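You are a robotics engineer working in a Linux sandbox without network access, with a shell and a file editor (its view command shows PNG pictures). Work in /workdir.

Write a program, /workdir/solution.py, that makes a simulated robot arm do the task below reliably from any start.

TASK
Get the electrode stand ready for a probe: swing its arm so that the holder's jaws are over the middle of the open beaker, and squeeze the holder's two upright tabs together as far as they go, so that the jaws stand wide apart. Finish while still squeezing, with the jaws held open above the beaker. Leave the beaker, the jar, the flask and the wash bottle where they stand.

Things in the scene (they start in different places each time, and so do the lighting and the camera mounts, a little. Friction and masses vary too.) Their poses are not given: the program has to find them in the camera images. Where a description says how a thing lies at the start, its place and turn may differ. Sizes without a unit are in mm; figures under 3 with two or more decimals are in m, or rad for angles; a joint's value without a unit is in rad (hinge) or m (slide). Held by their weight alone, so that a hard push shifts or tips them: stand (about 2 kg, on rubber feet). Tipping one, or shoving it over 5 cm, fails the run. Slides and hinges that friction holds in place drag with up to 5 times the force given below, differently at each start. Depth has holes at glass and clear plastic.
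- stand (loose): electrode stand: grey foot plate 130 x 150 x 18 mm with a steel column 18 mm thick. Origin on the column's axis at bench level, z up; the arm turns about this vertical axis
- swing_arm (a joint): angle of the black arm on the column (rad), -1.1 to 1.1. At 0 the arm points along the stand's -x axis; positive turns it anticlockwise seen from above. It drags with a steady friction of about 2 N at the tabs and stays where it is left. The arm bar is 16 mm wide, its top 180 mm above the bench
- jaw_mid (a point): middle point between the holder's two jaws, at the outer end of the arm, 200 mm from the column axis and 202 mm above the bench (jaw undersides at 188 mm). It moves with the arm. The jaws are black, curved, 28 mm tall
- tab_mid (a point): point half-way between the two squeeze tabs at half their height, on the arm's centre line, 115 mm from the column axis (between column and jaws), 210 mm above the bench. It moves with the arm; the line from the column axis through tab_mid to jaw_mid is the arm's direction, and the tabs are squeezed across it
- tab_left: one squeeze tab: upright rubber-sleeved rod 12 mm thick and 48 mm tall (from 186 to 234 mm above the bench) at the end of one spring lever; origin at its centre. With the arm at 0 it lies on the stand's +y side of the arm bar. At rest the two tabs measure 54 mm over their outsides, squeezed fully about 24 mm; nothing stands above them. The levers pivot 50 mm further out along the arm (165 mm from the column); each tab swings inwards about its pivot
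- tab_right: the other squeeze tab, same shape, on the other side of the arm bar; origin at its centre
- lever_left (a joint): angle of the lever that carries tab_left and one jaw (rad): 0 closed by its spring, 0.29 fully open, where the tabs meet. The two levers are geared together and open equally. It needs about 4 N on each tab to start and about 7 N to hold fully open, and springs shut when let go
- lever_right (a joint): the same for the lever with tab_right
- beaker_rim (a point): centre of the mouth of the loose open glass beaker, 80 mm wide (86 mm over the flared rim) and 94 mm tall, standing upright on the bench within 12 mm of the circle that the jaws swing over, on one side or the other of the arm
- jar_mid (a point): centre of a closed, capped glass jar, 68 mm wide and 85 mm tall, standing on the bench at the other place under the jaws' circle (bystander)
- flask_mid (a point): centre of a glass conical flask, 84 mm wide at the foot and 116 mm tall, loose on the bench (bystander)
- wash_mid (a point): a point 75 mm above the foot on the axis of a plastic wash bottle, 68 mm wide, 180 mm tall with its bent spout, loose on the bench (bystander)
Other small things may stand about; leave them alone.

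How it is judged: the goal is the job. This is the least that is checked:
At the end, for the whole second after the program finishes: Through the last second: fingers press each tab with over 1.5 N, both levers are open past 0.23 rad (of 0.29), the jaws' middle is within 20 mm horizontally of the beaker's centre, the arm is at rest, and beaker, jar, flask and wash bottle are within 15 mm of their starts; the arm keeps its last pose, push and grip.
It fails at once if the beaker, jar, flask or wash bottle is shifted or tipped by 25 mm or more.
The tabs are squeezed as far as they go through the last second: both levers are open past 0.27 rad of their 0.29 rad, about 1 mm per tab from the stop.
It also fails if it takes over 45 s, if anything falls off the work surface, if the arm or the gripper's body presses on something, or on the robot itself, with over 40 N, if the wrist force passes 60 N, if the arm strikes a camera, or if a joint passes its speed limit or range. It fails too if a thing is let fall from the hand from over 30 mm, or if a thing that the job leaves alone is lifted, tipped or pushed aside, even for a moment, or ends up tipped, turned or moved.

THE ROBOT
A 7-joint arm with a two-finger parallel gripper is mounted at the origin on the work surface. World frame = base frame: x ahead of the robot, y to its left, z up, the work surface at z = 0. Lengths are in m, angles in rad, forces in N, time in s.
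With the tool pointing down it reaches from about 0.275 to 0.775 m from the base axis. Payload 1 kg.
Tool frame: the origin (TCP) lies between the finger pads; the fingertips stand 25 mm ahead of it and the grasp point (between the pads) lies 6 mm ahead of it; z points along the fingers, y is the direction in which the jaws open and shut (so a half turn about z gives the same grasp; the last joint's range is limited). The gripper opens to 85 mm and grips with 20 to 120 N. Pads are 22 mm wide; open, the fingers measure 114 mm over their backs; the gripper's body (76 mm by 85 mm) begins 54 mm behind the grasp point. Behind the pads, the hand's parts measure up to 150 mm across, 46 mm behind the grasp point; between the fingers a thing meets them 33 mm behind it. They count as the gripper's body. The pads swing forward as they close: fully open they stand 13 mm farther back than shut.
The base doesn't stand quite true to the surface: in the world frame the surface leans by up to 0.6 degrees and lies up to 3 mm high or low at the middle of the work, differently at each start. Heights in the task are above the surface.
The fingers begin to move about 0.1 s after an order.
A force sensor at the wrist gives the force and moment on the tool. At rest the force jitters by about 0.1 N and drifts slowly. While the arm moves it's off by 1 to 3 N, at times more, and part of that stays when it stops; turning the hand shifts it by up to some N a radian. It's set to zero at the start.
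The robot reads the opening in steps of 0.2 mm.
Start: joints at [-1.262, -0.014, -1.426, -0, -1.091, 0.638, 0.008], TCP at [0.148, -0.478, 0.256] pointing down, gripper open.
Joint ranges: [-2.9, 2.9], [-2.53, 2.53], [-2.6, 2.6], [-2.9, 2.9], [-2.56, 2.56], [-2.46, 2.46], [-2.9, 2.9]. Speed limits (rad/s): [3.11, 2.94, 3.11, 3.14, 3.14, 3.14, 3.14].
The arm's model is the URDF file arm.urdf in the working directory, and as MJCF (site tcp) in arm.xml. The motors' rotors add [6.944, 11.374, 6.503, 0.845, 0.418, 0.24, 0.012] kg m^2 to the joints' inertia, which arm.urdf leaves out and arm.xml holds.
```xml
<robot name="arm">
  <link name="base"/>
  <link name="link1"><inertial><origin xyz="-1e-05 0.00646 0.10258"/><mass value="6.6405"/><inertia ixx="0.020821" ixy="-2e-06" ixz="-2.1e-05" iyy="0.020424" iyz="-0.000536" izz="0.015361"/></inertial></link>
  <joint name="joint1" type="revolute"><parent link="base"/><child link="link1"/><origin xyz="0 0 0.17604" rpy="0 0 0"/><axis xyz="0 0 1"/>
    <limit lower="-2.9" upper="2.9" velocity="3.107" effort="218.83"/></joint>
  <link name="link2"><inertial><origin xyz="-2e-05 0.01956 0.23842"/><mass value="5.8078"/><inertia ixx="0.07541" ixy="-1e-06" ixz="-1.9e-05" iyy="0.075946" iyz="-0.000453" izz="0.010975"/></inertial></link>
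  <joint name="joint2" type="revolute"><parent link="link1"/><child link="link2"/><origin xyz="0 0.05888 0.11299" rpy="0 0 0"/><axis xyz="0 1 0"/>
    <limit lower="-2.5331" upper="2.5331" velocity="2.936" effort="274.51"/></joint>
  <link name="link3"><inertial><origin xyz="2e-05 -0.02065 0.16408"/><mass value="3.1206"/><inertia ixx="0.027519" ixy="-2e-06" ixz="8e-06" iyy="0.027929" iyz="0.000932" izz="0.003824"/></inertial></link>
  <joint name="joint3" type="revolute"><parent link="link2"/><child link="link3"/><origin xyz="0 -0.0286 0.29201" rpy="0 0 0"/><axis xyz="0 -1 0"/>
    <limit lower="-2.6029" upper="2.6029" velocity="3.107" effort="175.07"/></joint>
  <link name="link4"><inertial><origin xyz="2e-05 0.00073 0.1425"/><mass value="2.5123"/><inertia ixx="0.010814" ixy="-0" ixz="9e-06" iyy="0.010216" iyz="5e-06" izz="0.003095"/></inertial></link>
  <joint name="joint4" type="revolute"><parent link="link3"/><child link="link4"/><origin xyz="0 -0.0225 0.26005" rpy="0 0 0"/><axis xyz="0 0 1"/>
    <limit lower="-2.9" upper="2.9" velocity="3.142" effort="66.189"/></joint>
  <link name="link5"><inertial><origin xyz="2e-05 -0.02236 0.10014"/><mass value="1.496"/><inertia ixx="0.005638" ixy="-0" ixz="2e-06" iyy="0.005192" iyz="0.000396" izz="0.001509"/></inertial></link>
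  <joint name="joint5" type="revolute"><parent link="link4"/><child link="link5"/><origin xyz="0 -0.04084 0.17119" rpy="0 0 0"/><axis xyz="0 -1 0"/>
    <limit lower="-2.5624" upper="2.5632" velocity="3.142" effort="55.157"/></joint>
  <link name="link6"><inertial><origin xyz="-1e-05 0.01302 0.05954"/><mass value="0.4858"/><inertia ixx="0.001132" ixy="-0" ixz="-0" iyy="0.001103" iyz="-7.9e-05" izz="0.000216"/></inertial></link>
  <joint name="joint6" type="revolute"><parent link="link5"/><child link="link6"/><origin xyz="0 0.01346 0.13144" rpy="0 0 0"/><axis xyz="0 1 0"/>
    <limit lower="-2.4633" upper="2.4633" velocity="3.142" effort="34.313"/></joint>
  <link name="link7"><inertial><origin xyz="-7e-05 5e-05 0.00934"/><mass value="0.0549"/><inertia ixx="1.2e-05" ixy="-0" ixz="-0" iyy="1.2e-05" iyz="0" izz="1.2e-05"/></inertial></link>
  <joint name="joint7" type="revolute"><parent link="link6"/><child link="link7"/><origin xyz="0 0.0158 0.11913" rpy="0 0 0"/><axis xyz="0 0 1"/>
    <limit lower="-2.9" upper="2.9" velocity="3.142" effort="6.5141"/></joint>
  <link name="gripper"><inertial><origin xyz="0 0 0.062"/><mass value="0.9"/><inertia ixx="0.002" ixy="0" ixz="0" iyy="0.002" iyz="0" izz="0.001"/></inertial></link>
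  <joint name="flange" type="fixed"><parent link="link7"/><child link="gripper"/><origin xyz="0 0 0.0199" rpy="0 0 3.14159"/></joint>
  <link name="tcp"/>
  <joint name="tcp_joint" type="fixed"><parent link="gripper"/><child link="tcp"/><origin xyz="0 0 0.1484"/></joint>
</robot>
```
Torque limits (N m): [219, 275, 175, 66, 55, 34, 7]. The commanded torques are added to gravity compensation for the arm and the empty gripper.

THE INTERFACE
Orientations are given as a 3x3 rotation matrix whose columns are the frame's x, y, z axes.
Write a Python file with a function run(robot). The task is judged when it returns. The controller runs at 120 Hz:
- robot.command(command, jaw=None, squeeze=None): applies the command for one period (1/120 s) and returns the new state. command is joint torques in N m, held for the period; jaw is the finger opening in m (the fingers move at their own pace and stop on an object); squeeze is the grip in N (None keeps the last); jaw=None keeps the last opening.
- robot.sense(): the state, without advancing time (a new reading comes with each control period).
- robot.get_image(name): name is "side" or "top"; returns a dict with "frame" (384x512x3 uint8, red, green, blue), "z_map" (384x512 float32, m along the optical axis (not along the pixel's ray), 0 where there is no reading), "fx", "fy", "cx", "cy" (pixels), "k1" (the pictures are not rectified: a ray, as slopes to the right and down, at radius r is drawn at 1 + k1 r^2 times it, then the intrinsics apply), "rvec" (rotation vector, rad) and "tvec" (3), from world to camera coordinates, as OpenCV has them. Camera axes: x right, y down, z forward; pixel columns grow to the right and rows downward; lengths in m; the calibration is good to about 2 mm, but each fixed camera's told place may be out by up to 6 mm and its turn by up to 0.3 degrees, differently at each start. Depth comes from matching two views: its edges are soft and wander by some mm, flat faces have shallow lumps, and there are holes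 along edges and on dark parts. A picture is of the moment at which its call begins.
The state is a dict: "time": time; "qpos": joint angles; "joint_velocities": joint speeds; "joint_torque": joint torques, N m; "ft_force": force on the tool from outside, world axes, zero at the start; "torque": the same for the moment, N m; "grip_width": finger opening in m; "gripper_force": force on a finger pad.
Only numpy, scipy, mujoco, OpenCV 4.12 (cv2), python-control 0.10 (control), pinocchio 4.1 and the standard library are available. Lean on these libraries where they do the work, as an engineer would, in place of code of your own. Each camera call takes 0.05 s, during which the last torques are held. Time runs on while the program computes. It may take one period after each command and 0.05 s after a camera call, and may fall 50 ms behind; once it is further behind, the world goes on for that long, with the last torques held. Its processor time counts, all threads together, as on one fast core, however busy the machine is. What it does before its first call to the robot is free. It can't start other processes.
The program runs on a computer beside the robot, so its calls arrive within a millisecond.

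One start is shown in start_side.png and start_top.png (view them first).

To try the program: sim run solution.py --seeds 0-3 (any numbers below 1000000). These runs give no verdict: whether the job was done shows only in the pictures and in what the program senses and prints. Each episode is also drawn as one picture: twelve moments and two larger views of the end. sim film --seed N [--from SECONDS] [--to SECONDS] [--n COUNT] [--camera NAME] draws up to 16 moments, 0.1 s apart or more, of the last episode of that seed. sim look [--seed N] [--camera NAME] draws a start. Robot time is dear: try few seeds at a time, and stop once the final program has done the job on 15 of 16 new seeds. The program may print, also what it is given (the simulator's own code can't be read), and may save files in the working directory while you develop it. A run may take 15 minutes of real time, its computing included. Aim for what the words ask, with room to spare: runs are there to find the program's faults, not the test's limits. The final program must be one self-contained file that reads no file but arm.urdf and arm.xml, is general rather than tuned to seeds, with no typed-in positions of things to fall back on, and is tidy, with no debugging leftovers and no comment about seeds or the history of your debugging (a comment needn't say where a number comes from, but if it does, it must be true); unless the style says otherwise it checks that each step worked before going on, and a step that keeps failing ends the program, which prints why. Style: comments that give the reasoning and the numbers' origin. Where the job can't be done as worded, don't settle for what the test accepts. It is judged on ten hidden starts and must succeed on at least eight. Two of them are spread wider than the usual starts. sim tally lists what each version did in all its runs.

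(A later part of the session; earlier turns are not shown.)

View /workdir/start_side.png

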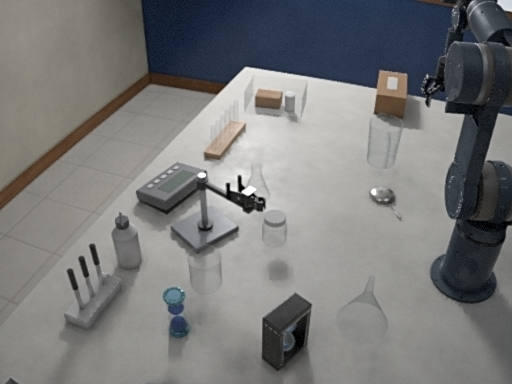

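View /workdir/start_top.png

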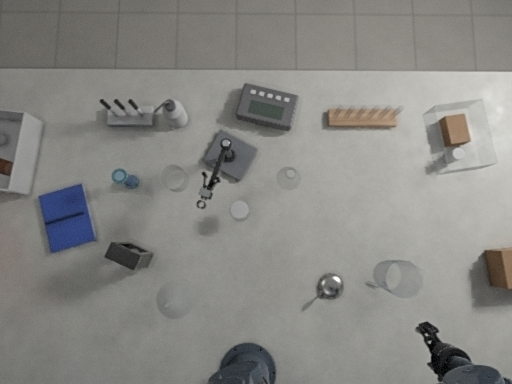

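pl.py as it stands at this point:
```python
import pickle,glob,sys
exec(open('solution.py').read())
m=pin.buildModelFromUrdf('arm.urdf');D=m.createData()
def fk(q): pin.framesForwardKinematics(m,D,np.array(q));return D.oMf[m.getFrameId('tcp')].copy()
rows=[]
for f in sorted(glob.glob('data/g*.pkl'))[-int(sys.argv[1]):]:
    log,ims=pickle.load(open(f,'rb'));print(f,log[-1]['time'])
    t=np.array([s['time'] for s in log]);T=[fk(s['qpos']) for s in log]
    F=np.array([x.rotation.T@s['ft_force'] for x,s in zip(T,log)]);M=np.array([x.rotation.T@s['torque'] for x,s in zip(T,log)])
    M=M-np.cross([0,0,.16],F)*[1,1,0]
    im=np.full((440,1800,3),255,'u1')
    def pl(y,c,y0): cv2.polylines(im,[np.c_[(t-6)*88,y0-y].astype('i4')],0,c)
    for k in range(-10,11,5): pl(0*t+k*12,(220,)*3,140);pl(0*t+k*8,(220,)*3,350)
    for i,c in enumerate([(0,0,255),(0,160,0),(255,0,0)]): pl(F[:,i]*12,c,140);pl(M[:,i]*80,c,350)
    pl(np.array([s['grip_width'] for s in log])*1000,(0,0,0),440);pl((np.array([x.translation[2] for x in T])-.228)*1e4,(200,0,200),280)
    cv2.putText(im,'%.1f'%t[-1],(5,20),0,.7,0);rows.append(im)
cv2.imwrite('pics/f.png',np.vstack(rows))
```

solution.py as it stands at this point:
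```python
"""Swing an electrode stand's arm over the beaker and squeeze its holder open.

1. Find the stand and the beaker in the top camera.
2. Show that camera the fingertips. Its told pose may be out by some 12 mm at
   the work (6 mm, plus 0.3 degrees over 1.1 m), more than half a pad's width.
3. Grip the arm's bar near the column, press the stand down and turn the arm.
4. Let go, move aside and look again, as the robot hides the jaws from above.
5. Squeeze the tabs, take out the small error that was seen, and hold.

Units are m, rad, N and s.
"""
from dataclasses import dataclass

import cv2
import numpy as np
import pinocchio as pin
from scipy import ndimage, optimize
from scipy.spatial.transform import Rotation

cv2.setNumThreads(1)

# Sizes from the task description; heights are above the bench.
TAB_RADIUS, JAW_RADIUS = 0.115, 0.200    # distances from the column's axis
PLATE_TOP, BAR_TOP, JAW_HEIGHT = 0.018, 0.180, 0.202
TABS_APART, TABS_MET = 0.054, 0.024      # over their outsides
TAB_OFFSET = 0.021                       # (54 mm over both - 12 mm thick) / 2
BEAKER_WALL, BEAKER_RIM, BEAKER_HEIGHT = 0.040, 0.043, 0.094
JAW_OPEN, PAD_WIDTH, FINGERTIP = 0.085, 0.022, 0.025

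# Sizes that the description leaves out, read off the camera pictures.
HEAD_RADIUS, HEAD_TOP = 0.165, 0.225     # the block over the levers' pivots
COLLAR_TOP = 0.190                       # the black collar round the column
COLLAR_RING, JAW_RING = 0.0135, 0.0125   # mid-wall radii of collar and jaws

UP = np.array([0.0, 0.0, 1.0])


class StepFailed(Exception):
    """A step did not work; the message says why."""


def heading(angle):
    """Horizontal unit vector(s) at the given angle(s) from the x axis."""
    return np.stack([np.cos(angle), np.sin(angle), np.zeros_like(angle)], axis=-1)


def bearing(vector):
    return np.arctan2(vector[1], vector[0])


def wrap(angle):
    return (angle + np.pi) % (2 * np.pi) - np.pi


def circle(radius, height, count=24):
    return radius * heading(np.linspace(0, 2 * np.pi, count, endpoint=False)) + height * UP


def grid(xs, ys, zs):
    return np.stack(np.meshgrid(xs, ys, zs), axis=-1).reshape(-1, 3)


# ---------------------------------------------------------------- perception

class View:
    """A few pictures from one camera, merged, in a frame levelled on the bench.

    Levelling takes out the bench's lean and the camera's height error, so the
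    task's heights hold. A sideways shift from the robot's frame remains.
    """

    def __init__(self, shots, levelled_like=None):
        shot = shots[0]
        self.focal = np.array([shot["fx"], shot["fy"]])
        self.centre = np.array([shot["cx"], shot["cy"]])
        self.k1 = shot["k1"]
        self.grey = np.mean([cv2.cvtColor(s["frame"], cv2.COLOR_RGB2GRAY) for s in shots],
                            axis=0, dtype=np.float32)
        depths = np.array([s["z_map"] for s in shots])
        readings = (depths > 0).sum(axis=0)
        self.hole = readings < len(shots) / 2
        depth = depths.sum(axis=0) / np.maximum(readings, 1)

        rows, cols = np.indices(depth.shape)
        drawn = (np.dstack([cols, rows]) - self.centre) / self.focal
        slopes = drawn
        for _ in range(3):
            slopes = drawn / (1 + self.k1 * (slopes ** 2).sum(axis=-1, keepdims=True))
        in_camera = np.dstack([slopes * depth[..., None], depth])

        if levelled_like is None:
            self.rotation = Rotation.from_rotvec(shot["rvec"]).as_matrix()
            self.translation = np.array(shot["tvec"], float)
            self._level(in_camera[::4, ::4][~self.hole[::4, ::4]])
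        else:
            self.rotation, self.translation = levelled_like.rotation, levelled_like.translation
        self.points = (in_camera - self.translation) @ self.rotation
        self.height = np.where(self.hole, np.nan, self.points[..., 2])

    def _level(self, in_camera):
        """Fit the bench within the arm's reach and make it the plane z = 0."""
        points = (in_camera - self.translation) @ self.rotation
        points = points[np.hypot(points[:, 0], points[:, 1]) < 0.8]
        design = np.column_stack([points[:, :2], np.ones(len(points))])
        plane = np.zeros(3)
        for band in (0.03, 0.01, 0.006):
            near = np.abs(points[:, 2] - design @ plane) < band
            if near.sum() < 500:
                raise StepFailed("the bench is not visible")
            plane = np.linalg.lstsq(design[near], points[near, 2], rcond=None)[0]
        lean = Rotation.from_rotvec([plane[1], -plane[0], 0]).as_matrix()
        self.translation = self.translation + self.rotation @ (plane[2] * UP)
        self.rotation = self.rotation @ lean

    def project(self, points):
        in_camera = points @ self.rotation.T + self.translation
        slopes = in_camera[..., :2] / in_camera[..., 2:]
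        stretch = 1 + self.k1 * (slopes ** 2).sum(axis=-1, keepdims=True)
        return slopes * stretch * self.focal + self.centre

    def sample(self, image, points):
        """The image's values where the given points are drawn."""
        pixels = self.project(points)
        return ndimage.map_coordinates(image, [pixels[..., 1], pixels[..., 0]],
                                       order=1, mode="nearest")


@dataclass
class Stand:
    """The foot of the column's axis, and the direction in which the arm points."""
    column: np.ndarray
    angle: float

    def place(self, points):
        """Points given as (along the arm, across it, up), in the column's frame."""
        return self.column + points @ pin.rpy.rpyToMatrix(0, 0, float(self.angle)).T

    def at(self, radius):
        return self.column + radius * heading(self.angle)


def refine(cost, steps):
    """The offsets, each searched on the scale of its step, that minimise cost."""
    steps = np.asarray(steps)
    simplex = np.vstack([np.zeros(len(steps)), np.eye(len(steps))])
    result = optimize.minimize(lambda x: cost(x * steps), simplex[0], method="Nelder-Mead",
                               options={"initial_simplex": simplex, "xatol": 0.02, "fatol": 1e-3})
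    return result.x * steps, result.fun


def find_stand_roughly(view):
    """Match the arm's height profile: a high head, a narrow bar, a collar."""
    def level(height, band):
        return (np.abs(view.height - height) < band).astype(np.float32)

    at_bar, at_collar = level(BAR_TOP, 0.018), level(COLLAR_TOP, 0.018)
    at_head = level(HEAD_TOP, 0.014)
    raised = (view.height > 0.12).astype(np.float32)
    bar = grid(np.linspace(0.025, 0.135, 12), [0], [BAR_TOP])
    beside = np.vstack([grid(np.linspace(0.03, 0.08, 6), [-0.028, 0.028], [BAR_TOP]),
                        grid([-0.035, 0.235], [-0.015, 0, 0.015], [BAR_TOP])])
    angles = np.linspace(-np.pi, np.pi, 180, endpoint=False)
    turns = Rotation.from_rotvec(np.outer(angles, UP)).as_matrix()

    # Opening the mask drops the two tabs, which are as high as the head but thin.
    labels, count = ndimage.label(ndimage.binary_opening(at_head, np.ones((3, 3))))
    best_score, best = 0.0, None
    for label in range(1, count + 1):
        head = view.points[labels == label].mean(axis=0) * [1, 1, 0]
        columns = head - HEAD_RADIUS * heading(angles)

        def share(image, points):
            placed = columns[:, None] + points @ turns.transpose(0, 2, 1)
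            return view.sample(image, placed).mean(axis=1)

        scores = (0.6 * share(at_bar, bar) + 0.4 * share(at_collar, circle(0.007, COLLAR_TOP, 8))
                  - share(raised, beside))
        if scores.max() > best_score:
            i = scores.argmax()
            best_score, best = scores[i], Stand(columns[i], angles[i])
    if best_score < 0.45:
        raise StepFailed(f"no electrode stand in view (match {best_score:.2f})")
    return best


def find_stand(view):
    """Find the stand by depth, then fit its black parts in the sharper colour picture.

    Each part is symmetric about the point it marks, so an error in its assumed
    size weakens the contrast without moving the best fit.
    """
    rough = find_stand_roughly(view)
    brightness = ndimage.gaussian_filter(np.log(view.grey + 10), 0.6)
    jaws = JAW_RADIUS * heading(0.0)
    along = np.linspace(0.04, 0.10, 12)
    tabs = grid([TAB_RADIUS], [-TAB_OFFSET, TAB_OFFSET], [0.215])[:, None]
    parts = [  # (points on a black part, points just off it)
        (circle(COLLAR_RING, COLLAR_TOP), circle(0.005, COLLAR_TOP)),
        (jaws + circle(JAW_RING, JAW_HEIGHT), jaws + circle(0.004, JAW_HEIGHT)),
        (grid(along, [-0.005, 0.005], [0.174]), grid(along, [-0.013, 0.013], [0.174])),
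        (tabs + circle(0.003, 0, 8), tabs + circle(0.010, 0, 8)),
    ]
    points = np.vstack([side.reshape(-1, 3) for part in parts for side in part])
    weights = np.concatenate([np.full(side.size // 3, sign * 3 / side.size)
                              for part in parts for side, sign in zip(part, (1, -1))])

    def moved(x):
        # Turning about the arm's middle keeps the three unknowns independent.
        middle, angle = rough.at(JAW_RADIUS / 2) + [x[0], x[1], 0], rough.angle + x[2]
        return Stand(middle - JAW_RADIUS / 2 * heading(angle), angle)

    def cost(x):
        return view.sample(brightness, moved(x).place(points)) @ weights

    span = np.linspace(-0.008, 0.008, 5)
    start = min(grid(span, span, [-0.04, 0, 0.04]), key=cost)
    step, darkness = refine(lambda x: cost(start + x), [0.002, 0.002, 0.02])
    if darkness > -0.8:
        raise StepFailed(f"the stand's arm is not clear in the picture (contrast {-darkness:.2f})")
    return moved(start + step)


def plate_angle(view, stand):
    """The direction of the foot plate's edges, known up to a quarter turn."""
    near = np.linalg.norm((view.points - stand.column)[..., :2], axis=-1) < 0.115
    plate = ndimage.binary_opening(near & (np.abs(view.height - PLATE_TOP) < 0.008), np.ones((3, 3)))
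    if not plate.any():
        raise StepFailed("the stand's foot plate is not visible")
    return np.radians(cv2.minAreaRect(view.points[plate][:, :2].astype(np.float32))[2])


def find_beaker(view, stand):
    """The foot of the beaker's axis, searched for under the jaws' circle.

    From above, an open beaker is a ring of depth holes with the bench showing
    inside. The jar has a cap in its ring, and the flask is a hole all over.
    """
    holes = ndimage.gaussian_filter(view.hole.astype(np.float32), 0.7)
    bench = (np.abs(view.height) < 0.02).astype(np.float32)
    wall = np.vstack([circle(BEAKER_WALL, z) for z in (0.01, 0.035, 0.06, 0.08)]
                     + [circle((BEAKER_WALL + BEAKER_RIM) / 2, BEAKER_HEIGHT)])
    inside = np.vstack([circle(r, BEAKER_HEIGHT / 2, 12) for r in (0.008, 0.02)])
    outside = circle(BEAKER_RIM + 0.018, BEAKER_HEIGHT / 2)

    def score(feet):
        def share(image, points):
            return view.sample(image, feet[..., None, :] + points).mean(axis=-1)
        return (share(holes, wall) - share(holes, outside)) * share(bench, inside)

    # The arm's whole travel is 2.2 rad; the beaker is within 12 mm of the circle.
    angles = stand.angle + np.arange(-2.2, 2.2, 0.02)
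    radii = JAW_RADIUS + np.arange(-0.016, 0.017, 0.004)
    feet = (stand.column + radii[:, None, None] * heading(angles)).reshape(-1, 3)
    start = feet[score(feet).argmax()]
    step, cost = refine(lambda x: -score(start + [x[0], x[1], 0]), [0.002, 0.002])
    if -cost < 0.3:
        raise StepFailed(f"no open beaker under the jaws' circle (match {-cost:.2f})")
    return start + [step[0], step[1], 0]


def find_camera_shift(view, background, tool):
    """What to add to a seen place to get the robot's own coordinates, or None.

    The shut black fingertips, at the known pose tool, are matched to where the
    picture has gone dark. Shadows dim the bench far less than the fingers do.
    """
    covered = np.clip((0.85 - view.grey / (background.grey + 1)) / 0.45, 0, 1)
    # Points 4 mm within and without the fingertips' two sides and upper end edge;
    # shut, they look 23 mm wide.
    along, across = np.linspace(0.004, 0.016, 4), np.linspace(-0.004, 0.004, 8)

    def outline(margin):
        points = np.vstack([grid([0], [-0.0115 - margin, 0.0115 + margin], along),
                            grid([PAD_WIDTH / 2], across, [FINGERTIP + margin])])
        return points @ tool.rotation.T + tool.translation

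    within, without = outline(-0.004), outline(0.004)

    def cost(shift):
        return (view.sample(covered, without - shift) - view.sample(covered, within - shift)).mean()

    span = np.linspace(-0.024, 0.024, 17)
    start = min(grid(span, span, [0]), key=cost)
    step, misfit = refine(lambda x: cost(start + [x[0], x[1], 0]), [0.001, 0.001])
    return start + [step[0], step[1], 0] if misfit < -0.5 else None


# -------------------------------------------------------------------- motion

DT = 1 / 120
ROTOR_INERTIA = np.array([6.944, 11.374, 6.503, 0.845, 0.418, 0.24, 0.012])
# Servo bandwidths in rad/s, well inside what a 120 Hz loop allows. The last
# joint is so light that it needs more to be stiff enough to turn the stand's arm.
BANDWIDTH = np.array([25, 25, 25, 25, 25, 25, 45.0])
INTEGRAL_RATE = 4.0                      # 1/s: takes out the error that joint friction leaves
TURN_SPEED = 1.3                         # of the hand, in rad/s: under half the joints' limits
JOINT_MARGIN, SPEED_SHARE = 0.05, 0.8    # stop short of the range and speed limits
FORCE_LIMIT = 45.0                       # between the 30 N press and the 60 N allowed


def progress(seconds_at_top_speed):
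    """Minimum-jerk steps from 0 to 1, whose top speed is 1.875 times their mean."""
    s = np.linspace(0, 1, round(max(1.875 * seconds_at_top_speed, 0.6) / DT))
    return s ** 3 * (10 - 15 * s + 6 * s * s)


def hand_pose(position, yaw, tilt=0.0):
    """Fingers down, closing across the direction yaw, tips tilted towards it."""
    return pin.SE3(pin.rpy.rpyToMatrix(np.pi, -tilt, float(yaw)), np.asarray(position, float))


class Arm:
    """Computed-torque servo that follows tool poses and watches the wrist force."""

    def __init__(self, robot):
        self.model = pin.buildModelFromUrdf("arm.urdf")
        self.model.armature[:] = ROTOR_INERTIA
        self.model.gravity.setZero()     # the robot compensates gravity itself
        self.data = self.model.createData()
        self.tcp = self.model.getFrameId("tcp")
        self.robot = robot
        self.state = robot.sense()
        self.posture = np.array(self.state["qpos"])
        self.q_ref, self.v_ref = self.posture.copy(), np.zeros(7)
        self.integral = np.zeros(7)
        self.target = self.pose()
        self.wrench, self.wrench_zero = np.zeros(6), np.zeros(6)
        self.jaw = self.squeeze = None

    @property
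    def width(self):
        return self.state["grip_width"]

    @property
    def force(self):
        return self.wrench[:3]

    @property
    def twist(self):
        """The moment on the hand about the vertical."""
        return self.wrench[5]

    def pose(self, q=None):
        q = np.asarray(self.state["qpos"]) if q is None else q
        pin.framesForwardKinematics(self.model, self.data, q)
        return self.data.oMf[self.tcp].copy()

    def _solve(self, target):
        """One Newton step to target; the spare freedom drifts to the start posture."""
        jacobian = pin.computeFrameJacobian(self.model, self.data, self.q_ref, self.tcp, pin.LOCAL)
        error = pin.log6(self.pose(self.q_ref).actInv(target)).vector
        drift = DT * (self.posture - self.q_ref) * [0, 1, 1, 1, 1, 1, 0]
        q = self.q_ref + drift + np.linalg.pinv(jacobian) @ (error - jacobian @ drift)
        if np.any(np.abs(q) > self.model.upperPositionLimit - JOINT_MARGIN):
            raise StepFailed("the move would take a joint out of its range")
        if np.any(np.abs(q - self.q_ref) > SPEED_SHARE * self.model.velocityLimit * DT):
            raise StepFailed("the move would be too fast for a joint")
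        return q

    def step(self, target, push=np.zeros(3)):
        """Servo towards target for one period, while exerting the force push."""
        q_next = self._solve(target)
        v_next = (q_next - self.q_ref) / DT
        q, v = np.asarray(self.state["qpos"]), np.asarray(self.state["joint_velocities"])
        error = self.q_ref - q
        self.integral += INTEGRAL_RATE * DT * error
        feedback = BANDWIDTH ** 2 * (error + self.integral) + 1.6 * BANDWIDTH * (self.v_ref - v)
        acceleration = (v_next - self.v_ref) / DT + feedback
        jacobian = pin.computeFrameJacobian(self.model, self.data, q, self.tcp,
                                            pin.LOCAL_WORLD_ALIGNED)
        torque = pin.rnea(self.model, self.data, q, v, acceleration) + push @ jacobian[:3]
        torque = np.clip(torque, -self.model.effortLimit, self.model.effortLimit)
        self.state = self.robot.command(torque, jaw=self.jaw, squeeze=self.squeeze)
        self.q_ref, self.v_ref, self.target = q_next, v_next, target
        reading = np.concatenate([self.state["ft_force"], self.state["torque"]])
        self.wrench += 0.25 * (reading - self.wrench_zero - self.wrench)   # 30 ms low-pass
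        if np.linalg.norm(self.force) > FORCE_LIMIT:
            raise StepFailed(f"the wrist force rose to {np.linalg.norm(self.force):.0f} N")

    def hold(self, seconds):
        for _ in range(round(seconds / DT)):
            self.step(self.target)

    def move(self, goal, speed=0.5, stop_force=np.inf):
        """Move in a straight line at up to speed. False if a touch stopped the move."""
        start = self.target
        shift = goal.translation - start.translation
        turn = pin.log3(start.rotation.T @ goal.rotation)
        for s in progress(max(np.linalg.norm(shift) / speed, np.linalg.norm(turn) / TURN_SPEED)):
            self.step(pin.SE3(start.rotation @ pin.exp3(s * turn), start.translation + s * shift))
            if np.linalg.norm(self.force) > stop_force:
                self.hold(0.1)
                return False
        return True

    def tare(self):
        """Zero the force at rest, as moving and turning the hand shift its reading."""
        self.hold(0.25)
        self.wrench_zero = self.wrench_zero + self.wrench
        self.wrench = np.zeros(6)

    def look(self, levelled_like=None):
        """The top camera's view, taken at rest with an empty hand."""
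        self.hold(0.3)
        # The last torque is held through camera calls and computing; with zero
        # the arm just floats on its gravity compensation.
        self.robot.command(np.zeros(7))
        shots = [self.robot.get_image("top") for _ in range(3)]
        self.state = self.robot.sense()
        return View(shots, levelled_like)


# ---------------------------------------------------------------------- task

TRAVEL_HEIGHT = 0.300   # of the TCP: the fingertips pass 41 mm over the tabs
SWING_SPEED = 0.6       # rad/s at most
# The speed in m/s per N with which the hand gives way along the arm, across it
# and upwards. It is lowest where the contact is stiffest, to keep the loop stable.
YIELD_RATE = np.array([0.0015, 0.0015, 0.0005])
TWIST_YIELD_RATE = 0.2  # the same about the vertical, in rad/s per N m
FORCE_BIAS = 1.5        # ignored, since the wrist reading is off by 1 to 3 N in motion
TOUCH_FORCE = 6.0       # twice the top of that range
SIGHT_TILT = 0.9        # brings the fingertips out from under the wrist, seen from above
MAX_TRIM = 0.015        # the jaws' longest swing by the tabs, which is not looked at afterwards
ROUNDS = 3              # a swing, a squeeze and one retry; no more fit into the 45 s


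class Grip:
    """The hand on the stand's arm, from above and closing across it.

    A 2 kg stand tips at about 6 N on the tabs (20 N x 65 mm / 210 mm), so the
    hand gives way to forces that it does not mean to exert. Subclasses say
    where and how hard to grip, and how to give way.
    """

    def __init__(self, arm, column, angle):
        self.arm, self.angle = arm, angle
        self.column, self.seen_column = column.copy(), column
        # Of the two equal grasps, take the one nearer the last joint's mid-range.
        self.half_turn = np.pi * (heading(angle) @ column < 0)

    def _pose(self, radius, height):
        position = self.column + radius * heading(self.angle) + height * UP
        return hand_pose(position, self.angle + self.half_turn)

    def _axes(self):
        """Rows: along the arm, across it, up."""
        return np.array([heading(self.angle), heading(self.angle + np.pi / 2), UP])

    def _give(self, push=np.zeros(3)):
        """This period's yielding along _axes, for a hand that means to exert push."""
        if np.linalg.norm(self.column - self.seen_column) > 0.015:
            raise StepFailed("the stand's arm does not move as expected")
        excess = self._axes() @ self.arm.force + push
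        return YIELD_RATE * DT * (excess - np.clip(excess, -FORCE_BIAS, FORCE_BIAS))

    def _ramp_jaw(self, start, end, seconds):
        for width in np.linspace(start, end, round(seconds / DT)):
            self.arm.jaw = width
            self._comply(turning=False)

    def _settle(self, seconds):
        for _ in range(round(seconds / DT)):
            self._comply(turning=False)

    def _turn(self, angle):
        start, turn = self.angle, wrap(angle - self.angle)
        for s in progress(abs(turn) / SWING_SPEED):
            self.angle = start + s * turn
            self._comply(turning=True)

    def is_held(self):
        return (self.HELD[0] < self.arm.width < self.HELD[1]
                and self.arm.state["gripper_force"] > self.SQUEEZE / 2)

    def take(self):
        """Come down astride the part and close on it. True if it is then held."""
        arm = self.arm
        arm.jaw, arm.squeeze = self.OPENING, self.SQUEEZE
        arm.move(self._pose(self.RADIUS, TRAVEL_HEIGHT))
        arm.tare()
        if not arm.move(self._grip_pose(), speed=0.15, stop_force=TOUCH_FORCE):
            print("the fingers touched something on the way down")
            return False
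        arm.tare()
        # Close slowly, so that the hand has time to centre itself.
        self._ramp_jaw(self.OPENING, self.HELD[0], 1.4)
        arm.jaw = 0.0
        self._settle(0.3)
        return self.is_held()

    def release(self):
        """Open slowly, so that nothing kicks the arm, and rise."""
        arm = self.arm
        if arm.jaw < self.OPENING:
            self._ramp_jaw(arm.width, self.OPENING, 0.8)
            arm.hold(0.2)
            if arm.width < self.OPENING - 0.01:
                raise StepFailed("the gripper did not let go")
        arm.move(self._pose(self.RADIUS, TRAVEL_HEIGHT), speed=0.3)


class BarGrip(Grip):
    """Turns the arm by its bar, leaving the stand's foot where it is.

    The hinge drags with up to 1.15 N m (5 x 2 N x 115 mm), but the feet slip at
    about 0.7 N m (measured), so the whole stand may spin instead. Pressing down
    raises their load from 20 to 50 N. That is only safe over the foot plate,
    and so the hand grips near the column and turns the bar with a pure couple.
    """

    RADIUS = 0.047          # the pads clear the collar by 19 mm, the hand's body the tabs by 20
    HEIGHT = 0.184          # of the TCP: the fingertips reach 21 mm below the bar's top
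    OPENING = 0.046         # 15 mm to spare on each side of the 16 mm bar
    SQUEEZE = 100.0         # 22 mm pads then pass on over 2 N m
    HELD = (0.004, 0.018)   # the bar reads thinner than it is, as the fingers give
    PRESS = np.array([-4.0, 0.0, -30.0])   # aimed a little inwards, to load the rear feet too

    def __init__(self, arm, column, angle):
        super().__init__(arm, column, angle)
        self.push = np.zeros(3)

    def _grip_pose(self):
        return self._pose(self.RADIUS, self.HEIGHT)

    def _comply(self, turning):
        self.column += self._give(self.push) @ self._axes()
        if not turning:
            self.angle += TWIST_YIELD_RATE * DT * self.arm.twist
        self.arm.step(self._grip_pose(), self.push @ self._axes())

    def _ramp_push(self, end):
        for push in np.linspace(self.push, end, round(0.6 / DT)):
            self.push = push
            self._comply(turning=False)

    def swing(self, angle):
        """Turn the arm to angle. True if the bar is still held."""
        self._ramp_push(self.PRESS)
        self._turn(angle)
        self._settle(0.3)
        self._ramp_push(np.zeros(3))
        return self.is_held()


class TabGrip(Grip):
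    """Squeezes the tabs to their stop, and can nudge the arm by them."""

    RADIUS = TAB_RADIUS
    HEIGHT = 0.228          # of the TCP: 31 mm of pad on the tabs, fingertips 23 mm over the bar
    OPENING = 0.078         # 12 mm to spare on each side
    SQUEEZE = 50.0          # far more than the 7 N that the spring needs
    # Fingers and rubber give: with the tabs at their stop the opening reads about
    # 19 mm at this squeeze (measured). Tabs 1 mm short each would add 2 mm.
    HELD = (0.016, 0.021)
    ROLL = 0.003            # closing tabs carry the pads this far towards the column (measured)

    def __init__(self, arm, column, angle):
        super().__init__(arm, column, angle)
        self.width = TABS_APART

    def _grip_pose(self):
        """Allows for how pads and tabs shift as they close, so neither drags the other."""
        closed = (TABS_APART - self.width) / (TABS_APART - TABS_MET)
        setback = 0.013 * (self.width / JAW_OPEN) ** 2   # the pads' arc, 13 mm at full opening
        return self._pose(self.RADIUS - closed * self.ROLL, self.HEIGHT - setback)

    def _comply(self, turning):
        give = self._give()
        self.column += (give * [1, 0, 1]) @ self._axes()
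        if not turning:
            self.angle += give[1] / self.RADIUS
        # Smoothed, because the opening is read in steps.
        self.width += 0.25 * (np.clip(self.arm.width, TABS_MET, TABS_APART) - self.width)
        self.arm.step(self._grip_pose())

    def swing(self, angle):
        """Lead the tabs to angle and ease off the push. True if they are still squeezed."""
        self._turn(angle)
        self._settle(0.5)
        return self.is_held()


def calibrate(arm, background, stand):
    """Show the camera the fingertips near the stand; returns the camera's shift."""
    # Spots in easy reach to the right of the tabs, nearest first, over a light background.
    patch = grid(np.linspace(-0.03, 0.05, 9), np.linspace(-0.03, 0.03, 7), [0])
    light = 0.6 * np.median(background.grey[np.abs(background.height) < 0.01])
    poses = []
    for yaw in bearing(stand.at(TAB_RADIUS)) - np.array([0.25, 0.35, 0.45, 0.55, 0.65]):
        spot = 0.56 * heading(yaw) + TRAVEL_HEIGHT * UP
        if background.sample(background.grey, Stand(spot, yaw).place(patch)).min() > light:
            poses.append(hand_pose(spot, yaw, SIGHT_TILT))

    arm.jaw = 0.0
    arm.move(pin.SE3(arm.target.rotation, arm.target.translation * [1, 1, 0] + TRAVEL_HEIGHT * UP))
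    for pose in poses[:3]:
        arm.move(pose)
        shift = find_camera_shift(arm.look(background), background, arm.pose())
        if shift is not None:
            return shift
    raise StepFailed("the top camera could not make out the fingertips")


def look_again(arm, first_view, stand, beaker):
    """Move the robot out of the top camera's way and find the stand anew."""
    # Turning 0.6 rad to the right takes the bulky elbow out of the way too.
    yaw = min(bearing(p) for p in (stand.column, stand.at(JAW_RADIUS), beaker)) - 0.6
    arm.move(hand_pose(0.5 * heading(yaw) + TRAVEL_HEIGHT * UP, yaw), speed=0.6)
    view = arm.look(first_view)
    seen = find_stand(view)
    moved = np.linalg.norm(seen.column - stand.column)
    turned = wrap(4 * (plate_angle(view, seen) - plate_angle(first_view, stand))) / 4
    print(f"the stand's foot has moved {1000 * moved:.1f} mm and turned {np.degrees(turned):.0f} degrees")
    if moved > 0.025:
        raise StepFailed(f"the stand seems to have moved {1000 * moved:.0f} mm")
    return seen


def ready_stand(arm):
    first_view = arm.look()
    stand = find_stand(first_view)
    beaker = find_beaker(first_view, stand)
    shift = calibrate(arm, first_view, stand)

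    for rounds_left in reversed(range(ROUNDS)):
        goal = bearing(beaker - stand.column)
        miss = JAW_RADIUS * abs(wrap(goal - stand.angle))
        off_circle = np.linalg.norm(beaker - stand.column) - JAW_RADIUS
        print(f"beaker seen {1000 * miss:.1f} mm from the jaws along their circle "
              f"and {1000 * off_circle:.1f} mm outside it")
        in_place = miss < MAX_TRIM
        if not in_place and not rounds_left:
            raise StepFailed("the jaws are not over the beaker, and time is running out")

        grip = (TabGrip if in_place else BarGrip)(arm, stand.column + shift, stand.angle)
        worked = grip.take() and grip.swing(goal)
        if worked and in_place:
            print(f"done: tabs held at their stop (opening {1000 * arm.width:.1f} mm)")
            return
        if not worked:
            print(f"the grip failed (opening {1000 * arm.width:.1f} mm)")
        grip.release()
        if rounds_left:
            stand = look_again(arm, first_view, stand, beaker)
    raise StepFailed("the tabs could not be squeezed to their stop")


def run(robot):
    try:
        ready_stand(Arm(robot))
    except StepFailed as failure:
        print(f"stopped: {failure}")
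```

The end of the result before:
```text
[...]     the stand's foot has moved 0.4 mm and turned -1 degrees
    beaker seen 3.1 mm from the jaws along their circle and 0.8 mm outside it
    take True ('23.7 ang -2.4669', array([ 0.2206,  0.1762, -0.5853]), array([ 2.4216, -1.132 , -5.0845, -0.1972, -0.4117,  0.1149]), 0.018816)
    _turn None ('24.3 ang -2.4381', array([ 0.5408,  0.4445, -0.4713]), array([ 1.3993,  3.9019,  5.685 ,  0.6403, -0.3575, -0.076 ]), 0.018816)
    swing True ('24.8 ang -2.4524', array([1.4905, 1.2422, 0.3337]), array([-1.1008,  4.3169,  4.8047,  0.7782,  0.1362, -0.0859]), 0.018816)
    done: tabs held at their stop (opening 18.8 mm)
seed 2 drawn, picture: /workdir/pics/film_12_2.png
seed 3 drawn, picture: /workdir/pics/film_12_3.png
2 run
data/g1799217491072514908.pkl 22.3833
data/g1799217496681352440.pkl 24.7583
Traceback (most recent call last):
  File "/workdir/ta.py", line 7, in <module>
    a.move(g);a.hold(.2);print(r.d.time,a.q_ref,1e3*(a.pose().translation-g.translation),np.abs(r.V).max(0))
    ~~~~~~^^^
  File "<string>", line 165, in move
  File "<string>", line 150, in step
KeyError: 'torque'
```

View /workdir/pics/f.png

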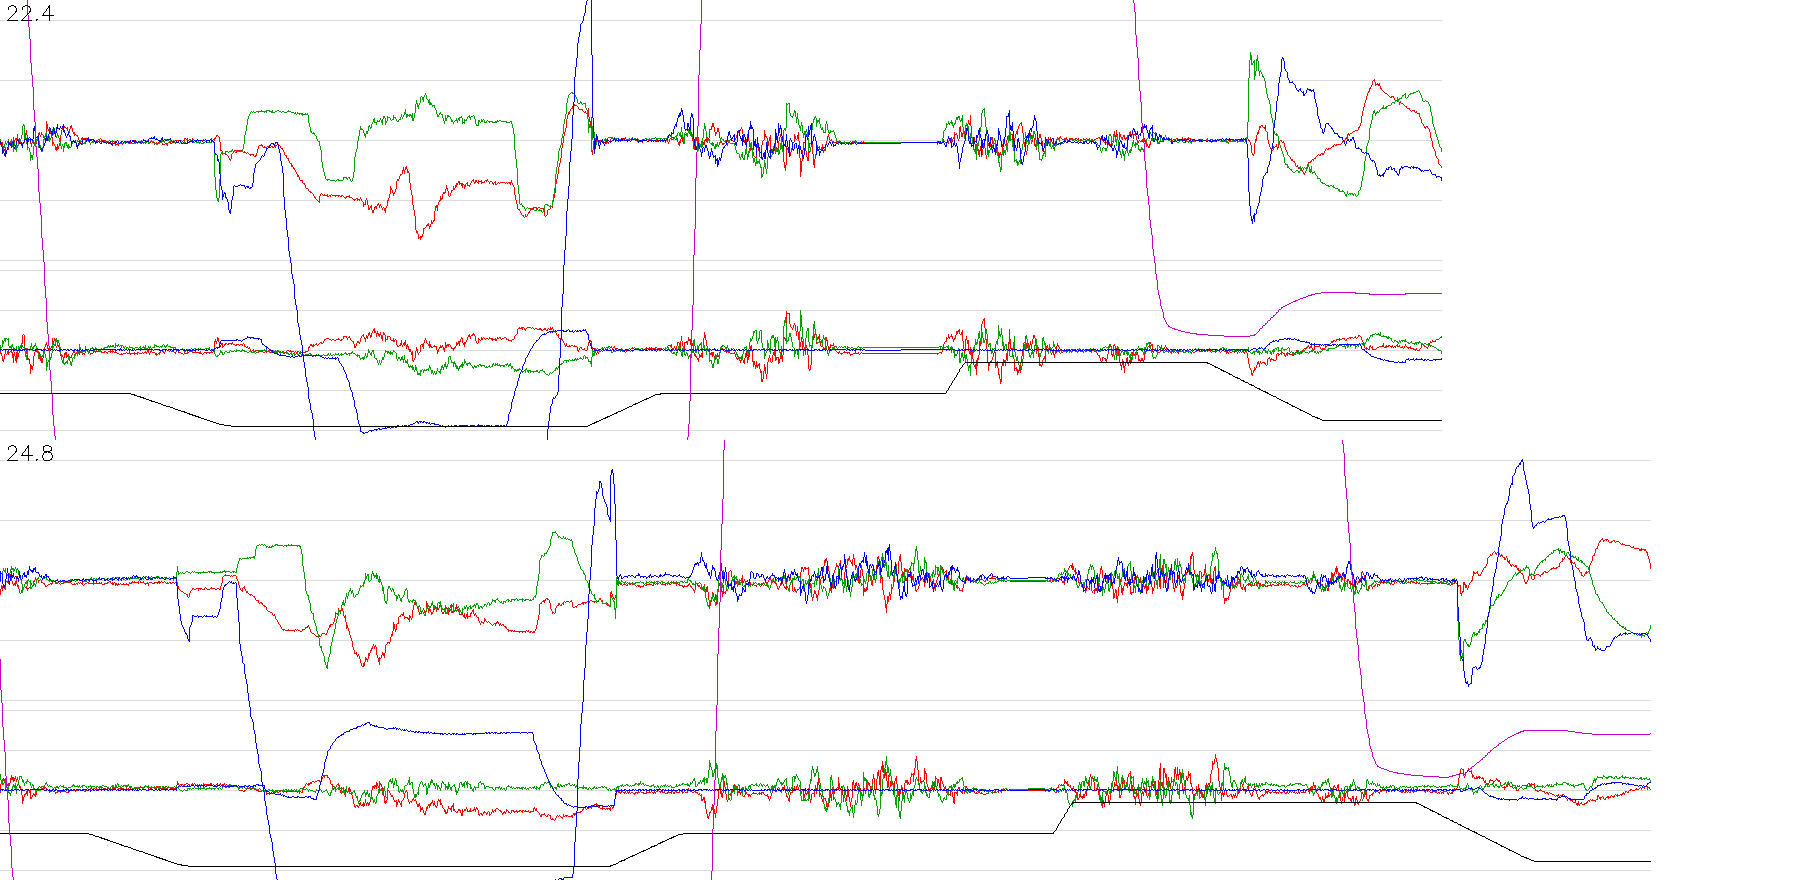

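```bash
cd /workdir; python - <<'E'
def sub(f,a,b):
    s=open(f).read();assert a in s,a;open(f,'w').write(s.replace(a,b))
sub('p_arm.py','''INTEGRAL_RATE = 4.0                      # 1/s: takes out the error that joint friction leaves
''','''# Only the last joint, which bears the hinge's drag, has integral action (1/s).
# On the others it would hunt against their friction while the hand is in contact.
INTEGRAL_RATE = np.array([0, 0, 0, 0, 0, 0, 4.0])
''')
sub('p_arm.py','the 30 N press','the 27 N press')
sub('p_task.py','from 20 to 50 N','from 20 to 47 N')
sub('p_task.py','-30.0])','-27.0])')
s=open('p_task.py').read()
a=s.index('    def _ramp_push');b=s.index('class TabGrip')
s=s[:a]+'''    def swing(self, angle):
        """Turn the arm to angle. True if the bar is still held."""
        ramp = np.linspace(0, 1, round(0.6 / DT))
        for share in ramp:
            self.push = share * self.PRESS
            self._comply(turning=False)
        self._turn(angle)
        self._settle(0.3)
        # Unload without giving way: the force lags, and chasing it would lift the stand.
        for share in ramp[::-1]:
            self.push = share * self.PRESS
            self.arm.step(self._grip_pose(), self.push @ self._axes())
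        return self.is_held()


'''+s[b:]
open('p_task.py','w').write(s)
E
cat p_head.py p_vis.py p_arm.py p_task.py > solution.py; cat solution.py p_dbg.py > dbg.py; sim run dbg.py --seeds 2,5,6; sed -i 's/F\[:,i\]\*12/F[:,i]*8/;s/k\*12/k*8/' pl.py; python pl.py 3
```

View /workdir/pics/f.png

```text
seed 2: ran (23.11 s, 0.51 s of it while the program computed)
  peaks (forces smoothed over 0.04 s; joint_speed as a share of its limit): {'wrist_N': 31.2, 'joint_speed': 0.52}
  printed:
      q -2.53 find_stand Stand(column=array([0.6854, 0.0001, 0.    ]), angle=np.float64(-3.0468703020466563)) 
      q -0.74 find_beaker [0.5175 0.1016 0.    ] 
      q -0.89 find_camera_shift [-0.0045 -0.0033  0.    ] 
    beaker seen 127.6 mm from the jaws along their circle and -3.8 mm outside it
    take True ('8.9 ang -3.0558', array([-1.6419,  1.3836,  0.9904]), array([-1.2626, -1.1127,  0.293 , -0.048 ,  0.2709,  0.0603]), 0.013824)
    _turn None ('11.5 ang -3.6850', array([-2.2002,  0.512 ,  1.139 ]), array([-4.5127,  3.2892, 29.0224,  0.8789,  1.0123,  1.0584]), 0.013824)
    swing True ('12.4 ang -3.6375', array([-2.2492,  0.5755,  1.2086]), array([-1.9014,  4.6629, 14.756 ,  1.1574,  0.5769, -0.7112]), 0.013824)
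    release None ('14.1 ang -3.6645', array([-2.4383,  1.2043,  2.1412]), array([ 0.282 , -0.1943, -0.018 ,  0.0036,  0.0216,  0.0049]), 0.04608)
      q -2.24 find_stand Stand(column=array([ 0.6855, -0.0004,  0.    ]), angle=np.float64(2.611388810254222)) 
    the stand's foot has moved 0.5 mm and turned -1 degrees
    beaker seen 3.1 mm from the jaws along their circle and -3.5 mm outside it
    take True ('20.5 ang 2.6225', array([-1.1363,  0.65  ,  1.4371]), array([-3.693 ,  0.4776,  5.9475,  0.1845,  0.6386, -0.1436]), 0.019200000000000002)
    _turn None ('21.1 ang 2.5958', array([-1.7392,  0.9967,  1.4739]), array([-1.6951, -2.6974, -3.5157, -0.4817,  0.3214,  0.0116]), 0.019008)
    swing True ('21.6 ang 2.6076', array([-1.7392,  0.9967,  0.9621]), array([-1.7493, -2.8011, -3.5496, -0.4883,  0.3197,  0.0259]), 0.019008)
    done: tabs held at their stop (opening 19.0 mm)
seed 5: ran (24.2 s, 0.38 s of it while the program computed)
  peaks (forces smoothed over 0.04 s; joint_speed as a share of its limit): {'wrist_N': 31.13, 'joint_speed': 0.57}
  printed:
      q -2.39 find_stand Stand(column=array([ 0.6964, -0.0258,  0.    ]), angle=np.float64(2.5757494708422723)) 
      q -0.71 find_beaker [ 0.5049 -0.0878  0.    ] 
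      q -0.92 find_camera_shift [ 0.0041 -0.0036  0.    ] 
    beaker seen 175.8 mm from the jaws along their circle and 1.3 mm outside it
    take True ('8.9 ang 2.5851', array([-0.8556,  2.1483,  1.0554]), array([-0.9724,  1.5669,  0.9508,  0.3471,  0.1948, -0.0355]), 0.013824)
    _turn None ('12.2 ang 3.4545', array([-0.6045,  3.5379, -0.1752]), array([-5.5111, -0.0909, 28.3487,  0.1593,  0.9342, -0.9034]), 0.013824)
    swing True ('13.1 ang 3.4125', array([-0.63  ,  3.5505, -0.175 ]), array([-6.2465, -2.5532, 28.2121, -0.3342,  1.0439,  0.6451]), 0.013824)
    release None ('14.8 ang 3.4384', array([-1.142 ,  3.3599,  0.8693]), array([ 0.0726, -0.4449,  0.2574, -0.0163,  0.017 ,  0.0151]), 0.04608)
      q -2.55 find_stand Stand(column=array([ 0.6957, -0.0253,  0.    ]), angle=np.float64(-2.848305633300139)) 
    the stand's foot has moved 0.9 mm and turned 1 degrees
    beaker seen 4.6 mm from the jaws along their circle and 0.8 mm outside it
    take True ('21.6 ang -2.8621', array([-1.9367, -0.5605,  1.5482]), array([-3.9347,  0.8798,  6.4999,  0.2221,  0.8076,  0.0865]), 0.019008)
    _turn None ('22.2 ang -2.8252', array([-2.5912, -0.7494,  1.5022]), array([ 0.8059,  2.7265, -5.3784,  0.573 , -0.0401, -0.1055]), 0.019008)
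    swing True ('22.8 ang -2.8312', array([-2.5839, -0.747 ,  0.602 ]), array([ 0.6382,  2.7163, -5.0733,  0.5842, -0.0298, -0.1318]), 0.019008)
    done: tabs held at their stop (opening 19.0 mm)
seed 6: ran (7.37 s, 0.53 s of it while the program computed)
  peaks (forces smoothed over 0.04 s; joint_speed as a share of its limit): {'wrist_N': 0.82, 'joint_speed': 0.33}
  printed:
      q -1.78 find_stand Stand(column=array([ 0.6644, -0.0625,  0.    ]), angle=np.float64(-2.83802825231615)) 
      q -0.68 find_beaker [0.4869 0.0167 0.    ] 
      q -0.34 find_camera_shift None 
      q -0.28 find_camera_shift None 
      q -0.42 find_camera_shift None 
    stopped: the top camera could not make out the fingertips
seed 2 drawn, picture: /workdir/pics/film_15_2.png
seed 5 drawn, picture: /workdir/pics/film_15_5.png
seed 6 drawn, picture: /workdir/pics/film_15_6.png
3 run
data/g1799217569799020075.pkl 5.7417
data/g1799217585090103018.pkl 21.625
data/g1799217588720676979.pkl 22.75
```

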